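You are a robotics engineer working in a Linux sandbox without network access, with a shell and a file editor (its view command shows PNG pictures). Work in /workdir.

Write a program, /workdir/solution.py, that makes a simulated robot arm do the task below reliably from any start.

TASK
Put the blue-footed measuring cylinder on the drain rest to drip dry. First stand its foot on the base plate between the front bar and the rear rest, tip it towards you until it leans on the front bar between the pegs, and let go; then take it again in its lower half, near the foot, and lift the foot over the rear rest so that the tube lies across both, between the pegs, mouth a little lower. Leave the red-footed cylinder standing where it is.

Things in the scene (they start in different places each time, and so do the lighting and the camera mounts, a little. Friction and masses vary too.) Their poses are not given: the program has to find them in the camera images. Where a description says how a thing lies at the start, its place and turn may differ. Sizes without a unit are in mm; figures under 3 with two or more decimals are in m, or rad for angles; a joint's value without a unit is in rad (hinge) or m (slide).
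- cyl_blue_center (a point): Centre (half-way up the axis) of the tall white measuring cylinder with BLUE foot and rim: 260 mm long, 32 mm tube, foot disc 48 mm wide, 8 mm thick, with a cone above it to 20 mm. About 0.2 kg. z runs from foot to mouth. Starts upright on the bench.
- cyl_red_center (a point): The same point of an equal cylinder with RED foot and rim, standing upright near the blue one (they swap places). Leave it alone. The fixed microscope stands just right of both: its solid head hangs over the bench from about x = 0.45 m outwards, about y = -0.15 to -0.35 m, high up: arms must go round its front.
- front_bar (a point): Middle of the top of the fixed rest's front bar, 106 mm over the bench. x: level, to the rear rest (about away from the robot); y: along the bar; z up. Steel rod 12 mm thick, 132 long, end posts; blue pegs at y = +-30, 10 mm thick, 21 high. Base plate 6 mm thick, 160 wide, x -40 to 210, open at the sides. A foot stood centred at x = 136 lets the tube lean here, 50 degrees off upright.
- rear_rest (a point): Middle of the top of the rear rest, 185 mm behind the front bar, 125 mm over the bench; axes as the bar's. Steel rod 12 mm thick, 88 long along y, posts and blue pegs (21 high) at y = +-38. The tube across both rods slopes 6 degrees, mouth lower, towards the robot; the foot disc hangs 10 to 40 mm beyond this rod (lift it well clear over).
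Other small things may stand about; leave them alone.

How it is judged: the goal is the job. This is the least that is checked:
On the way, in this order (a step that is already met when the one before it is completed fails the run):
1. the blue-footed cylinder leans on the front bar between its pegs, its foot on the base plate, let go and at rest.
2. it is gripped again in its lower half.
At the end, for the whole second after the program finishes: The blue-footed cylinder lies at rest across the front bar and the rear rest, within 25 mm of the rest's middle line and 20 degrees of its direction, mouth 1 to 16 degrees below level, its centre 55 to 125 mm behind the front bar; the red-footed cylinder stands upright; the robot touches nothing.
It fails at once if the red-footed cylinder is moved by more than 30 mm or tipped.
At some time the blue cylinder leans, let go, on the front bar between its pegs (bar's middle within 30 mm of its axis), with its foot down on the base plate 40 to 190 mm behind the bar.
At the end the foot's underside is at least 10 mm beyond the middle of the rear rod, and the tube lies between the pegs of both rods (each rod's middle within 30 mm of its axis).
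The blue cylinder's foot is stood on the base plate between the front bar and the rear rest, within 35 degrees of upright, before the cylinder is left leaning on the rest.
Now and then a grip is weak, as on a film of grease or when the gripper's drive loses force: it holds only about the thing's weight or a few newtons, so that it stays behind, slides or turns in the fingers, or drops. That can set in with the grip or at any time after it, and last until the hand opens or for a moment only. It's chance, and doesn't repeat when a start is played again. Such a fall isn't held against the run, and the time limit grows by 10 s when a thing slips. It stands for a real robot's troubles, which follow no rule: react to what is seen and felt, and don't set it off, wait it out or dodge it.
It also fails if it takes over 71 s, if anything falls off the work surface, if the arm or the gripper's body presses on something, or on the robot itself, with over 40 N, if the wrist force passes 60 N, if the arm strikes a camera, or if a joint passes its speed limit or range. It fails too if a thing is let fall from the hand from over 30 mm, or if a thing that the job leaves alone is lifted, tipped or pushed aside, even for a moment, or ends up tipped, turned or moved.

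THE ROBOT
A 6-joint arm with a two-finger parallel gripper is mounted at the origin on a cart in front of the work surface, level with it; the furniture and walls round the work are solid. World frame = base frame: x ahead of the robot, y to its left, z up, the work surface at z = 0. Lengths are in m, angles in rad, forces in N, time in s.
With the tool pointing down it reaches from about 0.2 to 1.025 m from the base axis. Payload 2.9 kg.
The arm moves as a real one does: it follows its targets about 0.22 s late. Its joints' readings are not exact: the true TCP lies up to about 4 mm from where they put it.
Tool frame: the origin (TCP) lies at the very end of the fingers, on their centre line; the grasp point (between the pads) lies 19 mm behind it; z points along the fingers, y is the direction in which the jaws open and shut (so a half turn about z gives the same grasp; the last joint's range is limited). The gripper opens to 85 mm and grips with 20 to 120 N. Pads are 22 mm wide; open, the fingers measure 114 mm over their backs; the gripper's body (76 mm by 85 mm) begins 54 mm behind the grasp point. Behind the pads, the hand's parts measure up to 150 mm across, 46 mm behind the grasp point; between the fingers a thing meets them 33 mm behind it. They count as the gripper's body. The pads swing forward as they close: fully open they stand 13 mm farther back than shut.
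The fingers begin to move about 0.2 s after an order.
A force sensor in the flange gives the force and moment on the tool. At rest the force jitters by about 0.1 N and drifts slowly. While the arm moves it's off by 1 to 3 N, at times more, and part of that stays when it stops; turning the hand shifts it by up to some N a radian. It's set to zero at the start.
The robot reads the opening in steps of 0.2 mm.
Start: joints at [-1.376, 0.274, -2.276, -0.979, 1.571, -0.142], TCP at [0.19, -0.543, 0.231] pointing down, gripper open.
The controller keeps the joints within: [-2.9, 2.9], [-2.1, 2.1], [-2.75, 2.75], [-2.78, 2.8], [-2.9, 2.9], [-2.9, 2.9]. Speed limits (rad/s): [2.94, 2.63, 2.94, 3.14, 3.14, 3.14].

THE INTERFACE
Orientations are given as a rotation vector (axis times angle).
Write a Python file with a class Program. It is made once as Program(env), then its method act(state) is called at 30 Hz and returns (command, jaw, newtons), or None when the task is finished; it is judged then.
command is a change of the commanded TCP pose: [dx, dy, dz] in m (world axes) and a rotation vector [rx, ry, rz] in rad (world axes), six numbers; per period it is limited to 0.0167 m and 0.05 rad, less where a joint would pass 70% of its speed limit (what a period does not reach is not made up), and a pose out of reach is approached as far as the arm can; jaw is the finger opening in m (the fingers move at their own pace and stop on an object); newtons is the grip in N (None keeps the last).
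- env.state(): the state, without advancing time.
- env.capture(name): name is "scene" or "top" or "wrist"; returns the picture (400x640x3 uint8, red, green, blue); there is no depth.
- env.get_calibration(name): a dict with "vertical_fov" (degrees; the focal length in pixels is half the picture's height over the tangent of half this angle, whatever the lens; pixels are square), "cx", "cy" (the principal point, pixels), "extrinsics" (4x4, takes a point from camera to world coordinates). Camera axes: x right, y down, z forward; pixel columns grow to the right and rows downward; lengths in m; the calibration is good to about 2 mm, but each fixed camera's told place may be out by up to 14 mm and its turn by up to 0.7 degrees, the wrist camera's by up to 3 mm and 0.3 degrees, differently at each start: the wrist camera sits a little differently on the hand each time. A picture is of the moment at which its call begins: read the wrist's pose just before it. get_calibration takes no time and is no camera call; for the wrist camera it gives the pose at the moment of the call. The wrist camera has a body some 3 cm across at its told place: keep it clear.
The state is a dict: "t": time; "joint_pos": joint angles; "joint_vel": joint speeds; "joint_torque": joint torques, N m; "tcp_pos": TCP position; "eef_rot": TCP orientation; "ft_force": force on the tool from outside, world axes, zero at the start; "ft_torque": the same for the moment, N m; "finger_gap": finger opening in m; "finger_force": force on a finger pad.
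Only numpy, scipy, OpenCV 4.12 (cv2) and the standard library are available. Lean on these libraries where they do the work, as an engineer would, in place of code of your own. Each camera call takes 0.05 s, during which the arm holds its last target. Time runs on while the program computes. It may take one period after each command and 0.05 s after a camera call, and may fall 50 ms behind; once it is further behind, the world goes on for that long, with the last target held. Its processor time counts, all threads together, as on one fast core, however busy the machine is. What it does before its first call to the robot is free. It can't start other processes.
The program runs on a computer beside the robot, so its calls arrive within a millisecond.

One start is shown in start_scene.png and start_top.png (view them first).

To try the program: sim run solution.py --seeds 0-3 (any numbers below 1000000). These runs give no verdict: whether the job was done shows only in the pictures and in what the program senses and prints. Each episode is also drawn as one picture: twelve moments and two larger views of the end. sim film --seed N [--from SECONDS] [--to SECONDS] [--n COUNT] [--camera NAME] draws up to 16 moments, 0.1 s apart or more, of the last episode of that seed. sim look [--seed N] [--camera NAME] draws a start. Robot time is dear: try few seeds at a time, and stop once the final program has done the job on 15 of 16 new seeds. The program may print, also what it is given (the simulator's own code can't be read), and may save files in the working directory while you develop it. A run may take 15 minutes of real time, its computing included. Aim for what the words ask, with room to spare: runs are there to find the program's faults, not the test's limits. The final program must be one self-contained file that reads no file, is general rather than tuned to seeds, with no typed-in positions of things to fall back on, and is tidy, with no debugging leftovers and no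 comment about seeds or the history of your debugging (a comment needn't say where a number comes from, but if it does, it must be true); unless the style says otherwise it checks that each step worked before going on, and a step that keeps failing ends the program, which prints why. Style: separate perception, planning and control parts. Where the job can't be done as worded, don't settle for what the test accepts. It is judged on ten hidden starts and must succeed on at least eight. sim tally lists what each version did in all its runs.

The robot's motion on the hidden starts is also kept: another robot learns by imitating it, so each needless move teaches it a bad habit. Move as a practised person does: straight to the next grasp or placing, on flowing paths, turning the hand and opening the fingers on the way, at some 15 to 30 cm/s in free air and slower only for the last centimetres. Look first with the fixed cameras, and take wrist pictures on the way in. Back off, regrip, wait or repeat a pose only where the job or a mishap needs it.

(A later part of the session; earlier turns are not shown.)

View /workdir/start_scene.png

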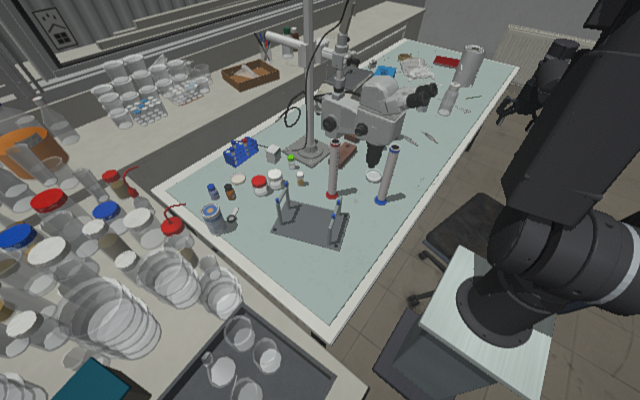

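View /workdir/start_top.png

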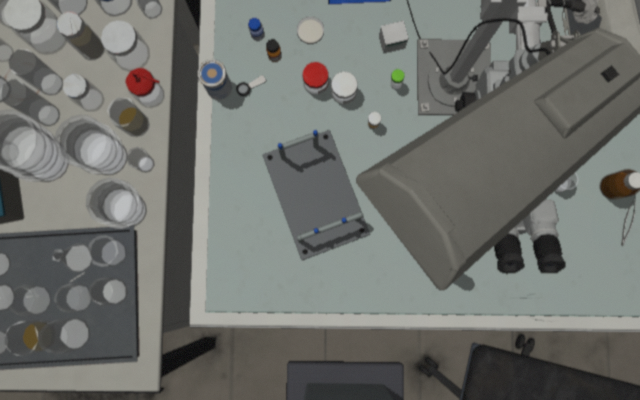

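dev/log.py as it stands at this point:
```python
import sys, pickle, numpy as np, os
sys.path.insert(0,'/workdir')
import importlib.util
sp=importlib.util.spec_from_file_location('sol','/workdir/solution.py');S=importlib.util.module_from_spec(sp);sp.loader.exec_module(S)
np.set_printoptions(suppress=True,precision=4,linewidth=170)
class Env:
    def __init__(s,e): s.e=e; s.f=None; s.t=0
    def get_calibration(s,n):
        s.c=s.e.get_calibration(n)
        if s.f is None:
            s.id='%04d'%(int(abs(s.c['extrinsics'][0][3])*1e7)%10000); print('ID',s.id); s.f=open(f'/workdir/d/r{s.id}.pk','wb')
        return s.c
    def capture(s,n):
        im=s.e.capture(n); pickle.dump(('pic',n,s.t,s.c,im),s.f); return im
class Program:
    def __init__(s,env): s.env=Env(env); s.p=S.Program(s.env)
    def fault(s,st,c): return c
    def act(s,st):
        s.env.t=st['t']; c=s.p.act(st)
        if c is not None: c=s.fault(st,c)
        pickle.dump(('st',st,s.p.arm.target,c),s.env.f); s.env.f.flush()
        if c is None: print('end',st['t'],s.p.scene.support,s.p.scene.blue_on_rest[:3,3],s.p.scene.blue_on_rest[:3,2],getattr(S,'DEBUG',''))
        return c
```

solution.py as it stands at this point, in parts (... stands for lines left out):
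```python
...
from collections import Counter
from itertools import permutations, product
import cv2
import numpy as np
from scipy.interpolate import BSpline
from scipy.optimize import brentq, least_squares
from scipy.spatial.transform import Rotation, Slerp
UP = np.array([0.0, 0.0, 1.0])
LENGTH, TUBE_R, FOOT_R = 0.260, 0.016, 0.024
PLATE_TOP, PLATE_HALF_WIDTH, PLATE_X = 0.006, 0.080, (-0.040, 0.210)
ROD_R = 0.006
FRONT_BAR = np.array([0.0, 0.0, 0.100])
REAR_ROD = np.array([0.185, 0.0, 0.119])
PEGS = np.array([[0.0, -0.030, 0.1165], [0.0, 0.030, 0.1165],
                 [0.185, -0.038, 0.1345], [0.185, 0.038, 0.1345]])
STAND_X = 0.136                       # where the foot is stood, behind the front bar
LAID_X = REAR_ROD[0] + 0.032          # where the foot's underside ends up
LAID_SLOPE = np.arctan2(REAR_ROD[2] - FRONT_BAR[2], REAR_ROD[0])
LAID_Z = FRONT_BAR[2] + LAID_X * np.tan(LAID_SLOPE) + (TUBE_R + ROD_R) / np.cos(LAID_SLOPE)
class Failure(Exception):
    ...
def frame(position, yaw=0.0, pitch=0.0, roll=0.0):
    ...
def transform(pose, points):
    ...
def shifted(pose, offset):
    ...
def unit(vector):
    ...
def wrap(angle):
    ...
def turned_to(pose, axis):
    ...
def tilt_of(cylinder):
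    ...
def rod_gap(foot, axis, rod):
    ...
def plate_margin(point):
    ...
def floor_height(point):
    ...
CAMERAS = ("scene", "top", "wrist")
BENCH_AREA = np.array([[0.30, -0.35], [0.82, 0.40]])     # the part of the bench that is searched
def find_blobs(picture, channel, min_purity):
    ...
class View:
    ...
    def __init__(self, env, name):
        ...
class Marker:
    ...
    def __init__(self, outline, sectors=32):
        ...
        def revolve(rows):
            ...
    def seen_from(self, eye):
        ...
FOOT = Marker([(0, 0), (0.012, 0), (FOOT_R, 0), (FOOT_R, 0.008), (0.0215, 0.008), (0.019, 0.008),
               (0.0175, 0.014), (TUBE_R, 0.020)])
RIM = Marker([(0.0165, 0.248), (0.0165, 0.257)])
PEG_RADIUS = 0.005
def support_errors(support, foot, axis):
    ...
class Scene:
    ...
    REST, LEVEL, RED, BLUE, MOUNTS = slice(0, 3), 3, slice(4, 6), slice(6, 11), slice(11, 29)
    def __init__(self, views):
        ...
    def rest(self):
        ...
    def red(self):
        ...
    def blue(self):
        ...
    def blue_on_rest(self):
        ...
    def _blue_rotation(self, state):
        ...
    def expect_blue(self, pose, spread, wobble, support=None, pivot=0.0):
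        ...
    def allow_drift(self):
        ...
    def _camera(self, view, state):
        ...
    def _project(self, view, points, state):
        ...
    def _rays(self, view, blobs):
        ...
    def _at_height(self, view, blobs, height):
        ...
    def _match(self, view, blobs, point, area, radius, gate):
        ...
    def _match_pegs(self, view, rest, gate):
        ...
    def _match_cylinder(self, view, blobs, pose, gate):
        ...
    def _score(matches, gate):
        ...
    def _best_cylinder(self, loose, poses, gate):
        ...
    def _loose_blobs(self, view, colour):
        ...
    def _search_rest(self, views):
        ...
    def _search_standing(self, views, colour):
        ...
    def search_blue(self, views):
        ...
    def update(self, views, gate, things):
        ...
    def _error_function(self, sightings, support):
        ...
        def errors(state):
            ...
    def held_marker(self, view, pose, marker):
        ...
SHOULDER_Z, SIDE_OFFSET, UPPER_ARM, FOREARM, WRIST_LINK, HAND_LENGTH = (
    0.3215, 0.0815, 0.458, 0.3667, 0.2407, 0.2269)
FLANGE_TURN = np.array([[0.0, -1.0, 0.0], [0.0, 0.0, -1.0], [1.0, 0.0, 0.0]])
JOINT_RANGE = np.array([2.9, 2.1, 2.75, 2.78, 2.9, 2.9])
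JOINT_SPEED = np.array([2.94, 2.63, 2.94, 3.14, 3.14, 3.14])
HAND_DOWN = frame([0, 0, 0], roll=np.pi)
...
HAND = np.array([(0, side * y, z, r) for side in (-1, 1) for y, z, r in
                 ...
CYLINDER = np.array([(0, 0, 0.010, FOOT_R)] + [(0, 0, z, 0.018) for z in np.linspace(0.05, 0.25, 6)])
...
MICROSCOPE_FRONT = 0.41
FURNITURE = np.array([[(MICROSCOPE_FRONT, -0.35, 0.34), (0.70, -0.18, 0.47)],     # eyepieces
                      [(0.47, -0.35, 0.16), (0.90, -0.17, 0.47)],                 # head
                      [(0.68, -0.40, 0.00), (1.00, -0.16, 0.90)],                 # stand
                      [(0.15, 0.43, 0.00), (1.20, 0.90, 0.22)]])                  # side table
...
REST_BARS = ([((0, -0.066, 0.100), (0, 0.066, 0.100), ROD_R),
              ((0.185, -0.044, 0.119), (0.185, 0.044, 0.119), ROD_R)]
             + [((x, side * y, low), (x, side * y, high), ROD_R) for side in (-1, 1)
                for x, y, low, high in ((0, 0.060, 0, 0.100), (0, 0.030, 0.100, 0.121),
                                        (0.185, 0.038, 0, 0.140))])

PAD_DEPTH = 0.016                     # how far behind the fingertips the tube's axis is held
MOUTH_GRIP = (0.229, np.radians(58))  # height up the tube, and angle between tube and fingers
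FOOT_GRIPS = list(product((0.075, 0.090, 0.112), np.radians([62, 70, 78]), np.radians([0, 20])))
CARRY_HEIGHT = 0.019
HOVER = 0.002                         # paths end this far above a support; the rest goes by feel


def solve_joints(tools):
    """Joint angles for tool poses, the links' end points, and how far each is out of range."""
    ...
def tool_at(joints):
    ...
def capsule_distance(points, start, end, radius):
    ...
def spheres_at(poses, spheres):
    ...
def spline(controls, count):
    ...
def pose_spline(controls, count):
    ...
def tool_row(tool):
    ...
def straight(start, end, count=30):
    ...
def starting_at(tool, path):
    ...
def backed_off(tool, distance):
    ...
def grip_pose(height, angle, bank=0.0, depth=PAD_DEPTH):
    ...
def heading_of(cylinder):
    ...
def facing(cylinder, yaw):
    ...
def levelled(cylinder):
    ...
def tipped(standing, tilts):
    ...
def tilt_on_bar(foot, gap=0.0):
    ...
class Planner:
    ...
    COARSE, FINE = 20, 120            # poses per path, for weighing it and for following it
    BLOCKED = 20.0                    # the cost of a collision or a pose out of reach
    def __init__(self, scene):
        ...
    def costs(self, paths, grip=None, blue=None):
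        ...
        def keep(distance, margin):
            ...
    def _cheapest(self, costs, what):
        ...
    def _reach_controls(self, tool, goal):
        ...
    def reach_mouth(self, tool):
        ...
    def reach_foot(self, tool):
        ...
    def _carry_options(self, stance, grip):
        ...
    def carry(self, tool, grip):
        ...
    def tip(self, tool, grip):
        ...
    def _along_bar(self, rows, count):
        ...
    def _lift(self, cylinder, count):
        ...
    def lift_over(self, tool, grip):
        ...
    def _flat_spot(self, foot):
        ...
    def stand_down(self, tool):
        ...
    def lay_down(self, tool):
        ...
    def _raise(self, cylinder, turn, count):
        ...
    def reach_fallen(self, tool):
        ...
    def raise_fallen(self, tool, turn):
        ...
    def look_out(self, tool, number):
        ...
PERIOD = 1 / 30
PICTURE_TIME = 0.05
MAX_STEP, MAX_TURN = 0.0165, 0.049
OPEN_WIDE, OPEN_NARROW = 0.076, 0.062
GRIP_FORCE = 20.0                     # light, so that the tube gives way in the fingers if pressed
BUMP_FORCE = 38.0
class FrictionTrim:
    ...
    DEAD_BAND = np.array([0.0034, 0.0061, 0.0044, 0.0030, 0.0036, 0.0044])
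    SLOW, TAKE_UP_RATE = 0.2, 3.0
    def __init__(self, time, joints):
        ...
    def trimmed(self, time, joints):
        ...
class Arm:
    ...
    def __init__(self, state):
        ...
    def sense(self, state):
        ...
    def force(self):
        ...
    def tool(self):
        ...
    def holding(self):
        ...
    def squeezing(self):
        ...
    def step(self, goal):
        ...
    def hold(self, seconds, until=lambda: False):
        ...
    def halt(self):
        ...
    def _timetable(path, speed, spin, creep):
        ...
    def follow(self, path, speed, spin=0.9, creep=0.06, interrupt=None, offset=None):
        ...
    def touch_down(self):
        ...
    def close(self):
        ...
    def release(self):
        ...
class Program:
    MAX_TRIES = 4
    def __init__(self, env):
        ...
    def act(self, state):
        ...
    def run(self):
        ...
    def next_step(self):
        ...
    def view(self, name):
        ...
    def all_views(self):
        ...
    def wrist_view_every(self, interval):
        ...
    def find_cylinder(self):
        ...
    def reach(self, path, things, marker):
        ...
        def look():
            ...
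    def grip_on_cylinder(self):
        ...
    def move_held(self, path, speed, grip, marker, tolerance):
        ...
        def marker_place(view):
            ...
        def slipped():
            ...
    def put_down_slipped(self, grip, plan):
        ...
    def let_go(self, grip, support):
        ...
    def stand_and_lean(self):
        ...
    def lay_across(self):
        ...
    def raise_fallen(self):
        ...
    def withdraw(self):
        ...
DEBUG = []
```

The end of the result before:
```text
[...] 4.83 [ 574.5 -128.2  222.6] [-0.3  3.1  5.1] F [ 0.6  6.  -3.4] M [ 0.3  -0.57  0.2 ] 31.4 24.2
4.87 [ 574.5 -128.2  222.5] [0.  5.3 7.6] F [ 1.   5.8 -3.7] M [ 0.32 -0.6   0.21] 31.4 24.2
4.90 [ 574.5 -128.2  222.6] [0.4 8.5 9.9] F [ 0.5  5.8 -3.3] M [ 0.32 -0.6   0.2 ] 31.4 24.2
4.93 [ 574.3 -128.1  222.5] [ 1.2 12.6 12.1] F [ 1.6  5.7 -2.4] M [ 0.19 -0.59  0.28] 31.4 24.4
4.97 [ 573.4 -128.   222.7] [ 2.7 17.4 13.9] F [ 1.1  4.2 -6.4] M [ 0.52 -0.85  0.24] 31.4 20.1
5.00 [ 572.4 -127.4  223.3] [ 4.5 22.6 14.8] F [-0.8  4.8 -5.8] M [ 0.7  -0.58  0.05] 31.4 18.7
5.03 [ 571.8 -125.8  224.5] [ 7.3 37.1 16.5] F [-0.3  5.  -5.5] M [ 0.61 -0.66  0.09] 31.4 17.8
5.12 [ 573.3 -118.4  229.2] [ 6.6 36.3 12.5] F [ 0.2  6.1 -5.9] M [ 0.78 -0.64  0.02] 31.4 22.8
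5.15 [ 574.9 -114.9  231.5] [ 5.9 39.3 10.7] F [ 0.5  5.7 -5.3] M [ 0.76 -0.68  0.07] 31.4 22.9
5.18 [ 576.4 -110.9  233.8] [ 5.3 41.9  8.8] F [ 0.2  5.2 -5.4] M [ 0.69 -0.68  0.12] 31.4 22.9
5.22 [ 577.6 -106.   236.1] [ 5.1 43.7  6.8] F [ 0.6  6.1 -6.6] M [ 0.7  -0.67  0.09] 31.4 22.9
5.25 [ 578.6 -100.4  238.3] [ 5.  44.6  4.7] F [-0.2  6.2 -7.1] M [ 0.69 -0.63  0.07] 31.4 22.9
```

```bash
cd /workdir; sed -i 's/np.radians(\[0, 20\])))/np.radians([0, 18, 36])))/' solution.py; python3 -m dev.rand | awk 'NR<30' | grep -E "0.39|0.4 |0.43 0.0"; sim run dev/log.py --seeds 2-7
```

```text
[0.51 0.13 0.06] red [0.39 0.01] blue [ 0.71 -0.  ] yaw 1.05 [1.42 0.27 0.35 0.32 2.67] [0.103 0.208 0.054] 0.21
[0.5  0.23 0.32] red [ 0.63 -0.05] blue [ 0.53 -0.12] yaw 1.88 [1.72 1.32 0.36 0.32 0.31] [0.024 0.024 0.219] 0.12
[0.48 0.19 0.27] red [0.4  0.05] blue [ 0.7  -0.11] yaw 1.33 [1.32 0.57 0.35 0.36 1.34] [0.11  0.188 0.058] 0.13
[0.47 0.12 0.07] red [ 0.56 -0.01] blue [ 0.44 -0.13] yaw 1.33 [1.21 1.5  0.35 0.35 0.34] [0.034 0.023 0.049] 0.08
[0.55 0.1  0.31] red [0.43 0.02] blue [ 0.55 -0.1 ] yaw 0.77 [1.21 0.38 0.49 0.43 2.32] [0.089 0.089 0.037] 0.26
[0.52 0.14 0.47] red [0.43 0.03] blue [ 0.58 -0.07] yaw 0.49 [1.3  0.35 0.37 0.34 1.03] [0.101 0.12  0.044] 0.27
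seed 2: ran (16.78 s)
  peaks (forces smoothed over 0.04 s; joint_speed as a share of its limit): {'wrist_N': 28.39, 'joint_speed': 0.46}
  printed:
    ID 5095
    end 15.3333 across [0.2191 0.0008 0.1448] [-0.9947  0.0025 -0.1031] [[0.0, -0.1], [-0.0, -0.0], [0.0, -0.1], [-0.0, 0.0], [-0.2, 0.1], [-0.2, 0.1], [0.0, 0.1], [0.0, -0.1], [-0.0, -0.2], [0.0, -0.1], [-2.7, -0.9], [-0.1, -0.1]]
seed 3: ran (17.33 s)
  peaks (forces smoothed over 0.04 s; joint_speed as a share of its limit): {'wrist_N': 27.34, 'joint_speed': 0.46}
  printed:
    ID 6656
    end 15.8833 across [0.2195 0.0004 0.1448] [-0.9947 -0.0026 -0.1026] [[-0.0, -0.0], [-0.0, -0.0], [-0.0, -0.0], [-0.0, -0.0], [0.1, -0.1], [-0.1, -0.1], [-0.1, -0.1], [0.0, 0.0], [0.1, -0.1], [0.0, -0.1], [0.0, -0.1], [0.0, -0.1], [-0.0, -0.1]]
seed 4: ran (16.56 s, 0.07 s of it while the program computed)
  peaks (forces smoothed over 0.04 s; joint_speed as a share of its limit): {'wrist_N': 23.63, 'joint_speed': 0.47}
  printed:
    ID 2989
    end 15.1083 across [0.2171 0.004  0.1446] [-0.9946 -0.0153 -0.1029] [[0.0, -0.1], [0.0, -0.1], [0.0, -0.1], [0.0, -0.1], [0.2, -0.1], [-0.2, -0.1], [-0.2, -0.1], [-0.2, -0.2], [-0.3, -0.1], [-2.7, 0.2], [-0.2, -0.2]]
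seed 5: ran (17.72 s)
  peaks (forces smoothed over 0.04 s; joint_speed as a share of its limit): {'wrist_N': 20.77, 'joint_speed': 0.46}
  printed:
    ID 4584
    end 16.2667 across [ 0.2182 -0.0002  0.1447] [-0.9947 -0.003  -0.1028] [[0.0, -0.1], [0.1, -0.0], [0.0, -0.0], [0.2, -0.1], [0.2, -0.1], [-0.0, -0.0], [-0.0, -0.2], [-0.1, -0.2], [0.1, -0.1], [-0.0, -0.1], [-0.1, -0.2], [-0.0, -0.2], [0.0, -0.1], [-0.1, -0.3], [-0.0, -0.3]]
seed 6: ran (18.67 s)
  peaks (forces smoothed over 0.04 s; joint_speed as a share of its limit): {'wrist_N': 30.94, 'joint_speed': 0.47}
  printed:
    ID 3473
    end 17.2167 across [ 0.2196 -0.0002  0.1448] [-0.9947 -0.0061 -0.1027] [[-0.0, -0.1], [0.0, -0.0], [0.0, -0.0], [-0.0, -0.0], [-0.0, -0.0], [0.0, -0.1], [-0.0, -0.1], [0.0, -0.1], [-0.1, -0.2], [-0.1, 0.1], [-0.0, -0.1], [-0.0, -0.1], [0.0, 0.0], [0.0, -0.1], [-0.0, -0.1]]
seed 7: ran (17.1 s)
  peaks (forces smoothed over 0.04 s; joint_speed as a share of its limit): {'wrist_N': 21.73, 'joint_speed': 0.46}
  printed:
    ID 6668
    end 15.65 across [0.219  0.0021 0.1448] [-0.9947  0.0003 -0.103 ] [[0.1, -0.0], [0.1, -0.0], [0.1, -0.0], [0.1, -0.2], [-0.0, -0.2], [-0.0, -0.2], [-0.0, -0.2], [-0.1, 0.1], [-0.1, -0.1], [-0.1, -0.1], [-0.1, -0.1], [-2.6, -0.3], [-0.2, -0.1]]
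seed 2 drawn, picture: /workdir/pics/film_19_2.png
seed 3 drawn, picture: /workdir/pics/film_19_3.png
seed 4 drawn, picture: /workdir/pics/film_19_4.png
seed 5 drawn, picture: /workdir/pics/film_19_5.png
seed 6 drawn, picture: /workdir/pics/film_19_6.png
seed 7 drawn, picture: /workdir/pics/film_19_7.png
6 run
```

```bash
cd /workdir; cat > dev/mk.sh <<'E'
# name grip delay duration
cp dev/log.py dev/f_$1.py; cat >> dev/f_$1.py <<F
    n=0;t0=None;was=False;over=False
    def fault(s,st,c):
        shut=c[1]<.01
        if shut and not s.was: s.n+=1
        s.was=shut
        if s.n==$2 and shut and s.t0 is None and st['finger_force']>8: s.t0=st['t'];print('fault at',s.t0+$3+.2)
        if s.n==$2 and shut and s.t0 is not None and $3<=st['t']-s.t0<$3+$4: return c[0],.0330,c[2]
        return c
F
E
bash dev/mk.sh a 1 0 99; bash dev/mk.sh b 1 1.1 99; bash dev/mk.sh c 1 1.4 0.1;  bash dev/mk.sh d 2 0.9 99
(sim run dev/f_a.py --seeds 8; sim run dev/f_b.py --seeds 9; sim run dev/f_c.py --seeds 10; sim run dev/f_d.py --seeds 11) 2>&1 | cut -c1-420
```

```text
seed 8: ran (20.24 s, 0.12 s of it while the program computed)
  peaks (forces smoothed over 0.04 s; joint_speed as a share of its limit): {'wrist_N': 20.3, 'joint_speed': 0.46}
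  printed:
    ID 4692
    fault at 4.9083000000000006
    At 6.6 s the cylinder slipped while it was carried; looking at the cylinder again.
    end 18.7917 across [0.2191 0.002  0.1448] [-0.9947 -0.0064 -0.1027] [[0.1, -0.1], [0.0, -0.3], [0.1, -0.3], [0.1, -0.3], [0.0, -0.3], [-0.1, 0.1], [-0.1, -0.0], [-0.1, -0.0], [-0.1, -0.1], [-2.5, -0.1], [-0.1, -0.1]]
seed 8 drawn, picture: /workdir/pics/film_20_8.png
1 run
seed 9: ran (21.73 s, 0.05 s of it while the program computed)
  peaks (forces smoothed over 0.04 s; joint_speed as a share of its limit): {'wrist_N': 18.28, 'joint_speed': 0.46}
  printed:
    ID 3806
    fault at 6.1667
    At 8.4 s the cylinder slipped while it was carried; looking at the cylinder again.
    end 20.2833 across [ 0.2196 -0.0005  0.1448] [-0.9947  0.0004 -0.1028] [[-0.0, -0.0], [-0.0, -0.0], [-0.0, -0.0], [0.0, -0.1], [-0.1, -0.0], [-0.2, -0.0], [-0.2, -0.0], [0.1, -0.1], [0.2, -0.1], [0.2, -0.2], [-0.1, -0.2], [-0.0, -0.2], [-0.2, -0.3]]
seed 9 drawn, picture: /workdir/pics/film_21_9.png
1 run
seed 10: ran (9.64 s, 0.06 s of it while the program computed)
  peaks (forces smoothed over 0.04 s; joint_speed as a share of its limit): {'wrist_N': 24.28, 'joint_speed': 0.39}
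  printed:
    ID 4669
    fault at 6.116700000000001
    At 7.4 s the cylinder slipped while it was carried; looking at the cylinder again.
    Giving up: no clear path to the cylinder's mouth.
    end 8.1333 standing [ 0.1146 -0.0322  0.0062] [-0.0007 -0.0001  1.    ] [[0.0, -0.1], [-0.0, -0.0], [-0.0, -0.1], [-0.1, -0.0]]
seed 10 drawn, picture: /workdir/pics/film_22_10.png
1 run
seed 11: ran (17.78 s, 0.28 s of it while the program computed)
  peaks (forces smoothed over 0.04 s; joint_speed as a share of its limit): {'wrist_N': 24.18, 'joint_speed': 0.46}
  printed:
    ID 5831
    fault at 12.3917
    At 14.3 s the cylinder slipped while its foot was lifted; looking at the cylinder again.
    Giving up: no clear path to the fallen cylinder.
    end 16.3333 None [0.1132 0.0031 0.0156] [0.8695 0.0843 0.4867] [[0.0, -0.2], [0.1, -2.2], [0.1, -2.2], [0.2, -2.2], [0.2, -2.2], [0.2, -2.2], [0.0, 0.1], [0.0, -0.1], [-0.0, -0.1]]
seed 11 drawn, picture: /workdir/pics/film_23_11.png
1 run
```

```bash
cd /workdir; python3 -c "
from dev.u import *
sheet('5831',12,cam=None,c=4,k=.75);trace('5831',12.2,14.5,2);trace('4669',6,8.2,3)"; sim film --seed 10 --from 5.8 --to 8.5 --n 8
```

View /workdir/d/a.png

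```text
12.21 [521.4 212.   83.4] [ 4.4 -2.2 12.1] F [ 1.2  0.6 -2.8] M [-0.   -0.03 -0.02] 31.4 21.9
12.28 [523.2 212.5  87.3] [ 3.4 -2.4 11. ] F [ 1.5  0.7 -2.2] M [ 0.02 -0.05 -0.01] 31.4 21.9
12.34 [525.3 213.1  91.8] [ 2.3 -2.7  9.3] F [ 1.5  0.2 -1.3] M [-0.   -0.03 -0.  ] 31.4 21.9
12.41 [525.6 213.3  94.5] [ 3.8 -2.2 11.8] F [ 1.8  1.2 -0.6] M [-0.01  0.04 -0.01] 31.4 21.9
12.53 [525.6 213.3  97.9] [ 3.9 -2.2  8.4] F [ 0.3  0.2 -0. ] M [-0.06  0.14  0.  ] 32.9 0.0
12.59 [526.  213.5  99.8] [ 3.5 -2.4  6.5] F [1.5 0.5 0.5] M [-0.06  0.14 -0.01] 32.9 0.0
12.66 [526.7 213.6 102. ] [ 2.8 -2.6  4.3] F [ 0.1  0.9 -0.5] M [-0.07  0.16  0.01] 32.9 0.0
12.72 [526.2 213.4 102. ] [ 3.2 -2.4  4.3] F [ 0.7  0.2 -0.4] M [-0.07  0.2   0.  ] 32.9 0.0
12.79 [526.1 213.3 102.3] [ 3.4 -2.3  3.7] F [ 1.2  0.4 -0.1] M [-0.07  0.19 -0.01] 32.9 0.0
13.01 [528.7 212.7 107. ] [ 1.2 -2.2 -2.4] F [0.5 1.2 0.4] M [-0.08  0.18  0.01] 32.9 0.0
13.07 [529.1 212.2 107.2] [ 1.7 -2.5 -5.3] F [ 0.6  1.2 -0.1] M [-0.09  0.18  0.01] 32.9 0.0
13.14 [529.1 212.  107.2] [ 3.  -3.5 -9. ] F [0.5 1.5 1.3] M [-0.06  0.17  0.01] 32.9 0.0
13.21 [528.4 211.4 104.7] [  5.3  -4.  -10.7] F [-0.3  0.7  1.3] M [-0.05  0.2   0.  ] 32.9 0.0
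13.28 [529.6 209.4 101.7] [  5.9  -3.1 -11.9] F [-0.3  0.3  1.2] M [-0.09  0.2  -0.  ] 32.9 0.0
13.34 [532.4 208.6 100.1] [  5.   -1.6 -13.7] F [0.5 0.8 0.9] M [-0.05  0.14  0.01] 32.9 0.0
13.41 [534.6 208.   97.3] [  4.5  -0.4 -13.4] F [1.  0.9 0.9] M [-0.04  0.16  0.01] 32.9 0.0
13.47 [535.9 207.5  93. ] [  4.6   0.6 -11.4] F [0.5 0.1 0.3] M [-0.05  0.17 -0.02] 32.9 0.0
13.54 [537.5 207.6  89.6] [  4.5   1.1 -10.2] F [0.4 0.8 1. ] M [-0.04  0.16  0.01] 32.9 0.0
13.61 [539.6 208.   87.6] [  3.8   1.3 -10.4] F [-0.7  0.2  0.8] M [-0.03  0.13 -0.01] 32.9 0.0
13.68 [541.6 208.5  86. ] [  3.2   1.3 -10.9] F [0.9 0.5 0.4] M [-0.02  0.12 -0.  ] 32.9 0.0
13.74 [543.4 209.   84.2] [  2.4   1.1 -10.4] F [ 0.8 -0.1  0.5] M [-0.03  0.14 -0.01] 32.9 0.0
13.81 [544.9 209.5  82.2] [ 1.2  0.8 -8.9] F [-0.4  0.9  1. ] M [-0.03  0.11  0.01] 32.9 0.0
13.88 [546.3 209.9  80.2] [-0.2  0.3 -7.5] F [ 1.3  0.9 -0. ] M [-0.03  0.12  0.01] 32.9 0.0
13.94 [547.5 210.5  78.8] [-1.4 -0.2 -6.6] F [1.3 0.9 0.9] M [-0.01  0.1  -0.  ] 32.9 0.0
14.01 [548.2 211.   77.9] [-2.1 -0.7 -6.3] F [1.1 0.9 0.9] M [-0.02  0.1   0.  ] 32.9 0.0
14.07 [548.6 211.3  77.7] [-2.5 -1.  -6.5] F [1.2 0.4 1.1] M [-0.01  0.11  0.01] 32.9 0.0
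14.14 [548.6 211.3  77.5] [-2.5 -1.1 -6.9] F [1.  0.6 1.5] M [-0.    0.09  0.  ] 32.9 0.0
14.21 [548.3 211.3  76.6] [-2.2 -1.1 -6.6] F [0.6 1.  1.5] M [-0.01  0.09  0.01] 32.9 0.0
14.28 [547.8 211.2  75. ] [-1.7 -0.9  1.5] F [1.8 2.7 5.4] M [ 0.34 -0.12  0.02] 32.9 1.9
14.34 [547.4 211.1  73.3] [-1.3 -0.9  3.2] F [ 2.4  6.  15.1] M [ 1.15 -0.5   0.06] 32.9 6.2
14.41 [547.2 211.1  72.9] [-1.1 -0.9  3.6] F [ 7.7  8.7 13.8] M [ 1.78 -1.53  0.03] 32.9 7.6
14.47 [546.9 211.   72.9] [-0.8 -0.8  3.6] F [9.9 8.6 8.9] M [ 1.62 -1.73 -0.02] 32.9 6.2
6.10 [636.5  66.1 240.7] [ 8.9 48.   0.5] F [-0.8 -2.8 -1. ] M [ 0.45 -0.92 -0.04] 31.4 21.8
6.20 [641.2  83.9 240.3] [ 3.7 36.6  0.9] F [-1.2 -3.4 -0. ] M [ 0.27 -0.57 -0.03] 32.9 0.0
6.30 [644.5 102.4 240.4] [ 0.4 18.1  0.8] F [ 1.8 -7.   4.6] M [-1.49 -0.49  0.68] 32.1 24.7
6.40 [645.3 114.1 240.5] [-0.4  6.4  0.7] F [ 0.8 -4.9 12.6] M [-1.77  0.74  0.53] 31.8 29.0
6.65 [644.3 119.9 240.7] [0.2 0.7 0.5] F [ 0.7 -3.7  1.2] M [-0.06 -0.65  0.12] 31.4 20.2
6.75 [644.5 120.5 240.6] [-1.6  0.3  0.8] F [ 1.1 -3.   2.2] M [-0.11 -0.56  0.14] 31.4 20.4
6.85 [644.3 120.8 240.5] [-4.3  0.3  1. ] F [ 0.3 -3.8  3.4] M [-0.18 -0.42  0.14] 31.4 20.8
6.95 [644.1 121.8 239.4] [-7.5 -0.1  2.2] F [ 1.1 -3.3  2.1] M [-0.3  -0.63  0.21] 31.4 24.2
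7.05 [640.8 121.7 239.8] [-5.5  0.   1.8] F [ 0.9 -1.6 -1.2] M [ 0.32 -0.83 -0.02] 31.4 19.8
7.15 [637.2 120.6 241.9] [-1.8  1.2 -1.2] F [ 1.5 -2.4 -1.7] M [ 0.16 -0.8   0.07] 31.4 20.2
7.25 [635.5 120.  243.7] [-0.2  1.8 -3.8] F [ 0.4 -2.  -1.2] M [ 0.37 -0.79 -0.04] 31.4 20.2
7.35 [635.9 120.1 243.2] [-0.5  1.7  1.5] F [ 0.2 -1.5 14.6] M [-0.48  1.22 -0.05] 31.4 20.9
7.45 [636.3 120.1 243. ] [-1.   1.7  1.7] F [-0.3 -1.4 27.4] M [-1.19  3.1  -0.1 ] 31.4 21.6
7.55 [636.3 120.2 243.3] [-1.   1.6  1.4] F [-0.3 -2.6  2.7] M [-0.03 -0.38  0.02] 31.4 20.5
7.65 [635.6 120.4 243.9] [-0.2  1.4  0.8] F [-0.5 -1.1  0.3] M [ 0.33 -0.65 -0.18] 39.6 0.5
7.75 [635.5 120.4 245.1] [-0.2  1.4 -0.5] F [ 0.9 -2.5  0.9] M [ 0.25 -0.52 -0.04] 54.5 0.1
8.00 [636.  120.4 246.3] [-0.7  1.3 -1.6] F [-0.  -2.2  0.2] M [ 0.27 -0.57 -0.05] 61.9 0.1
8.10 [635.9 120.4 246.3] [-0.6  1.4 -1.6] F [ 0.4 -2.1  0.3] M [ 0.27 -0.55 -0.06] 61.9 0.1
picture: /workdir/pics/part_0_10.png
```

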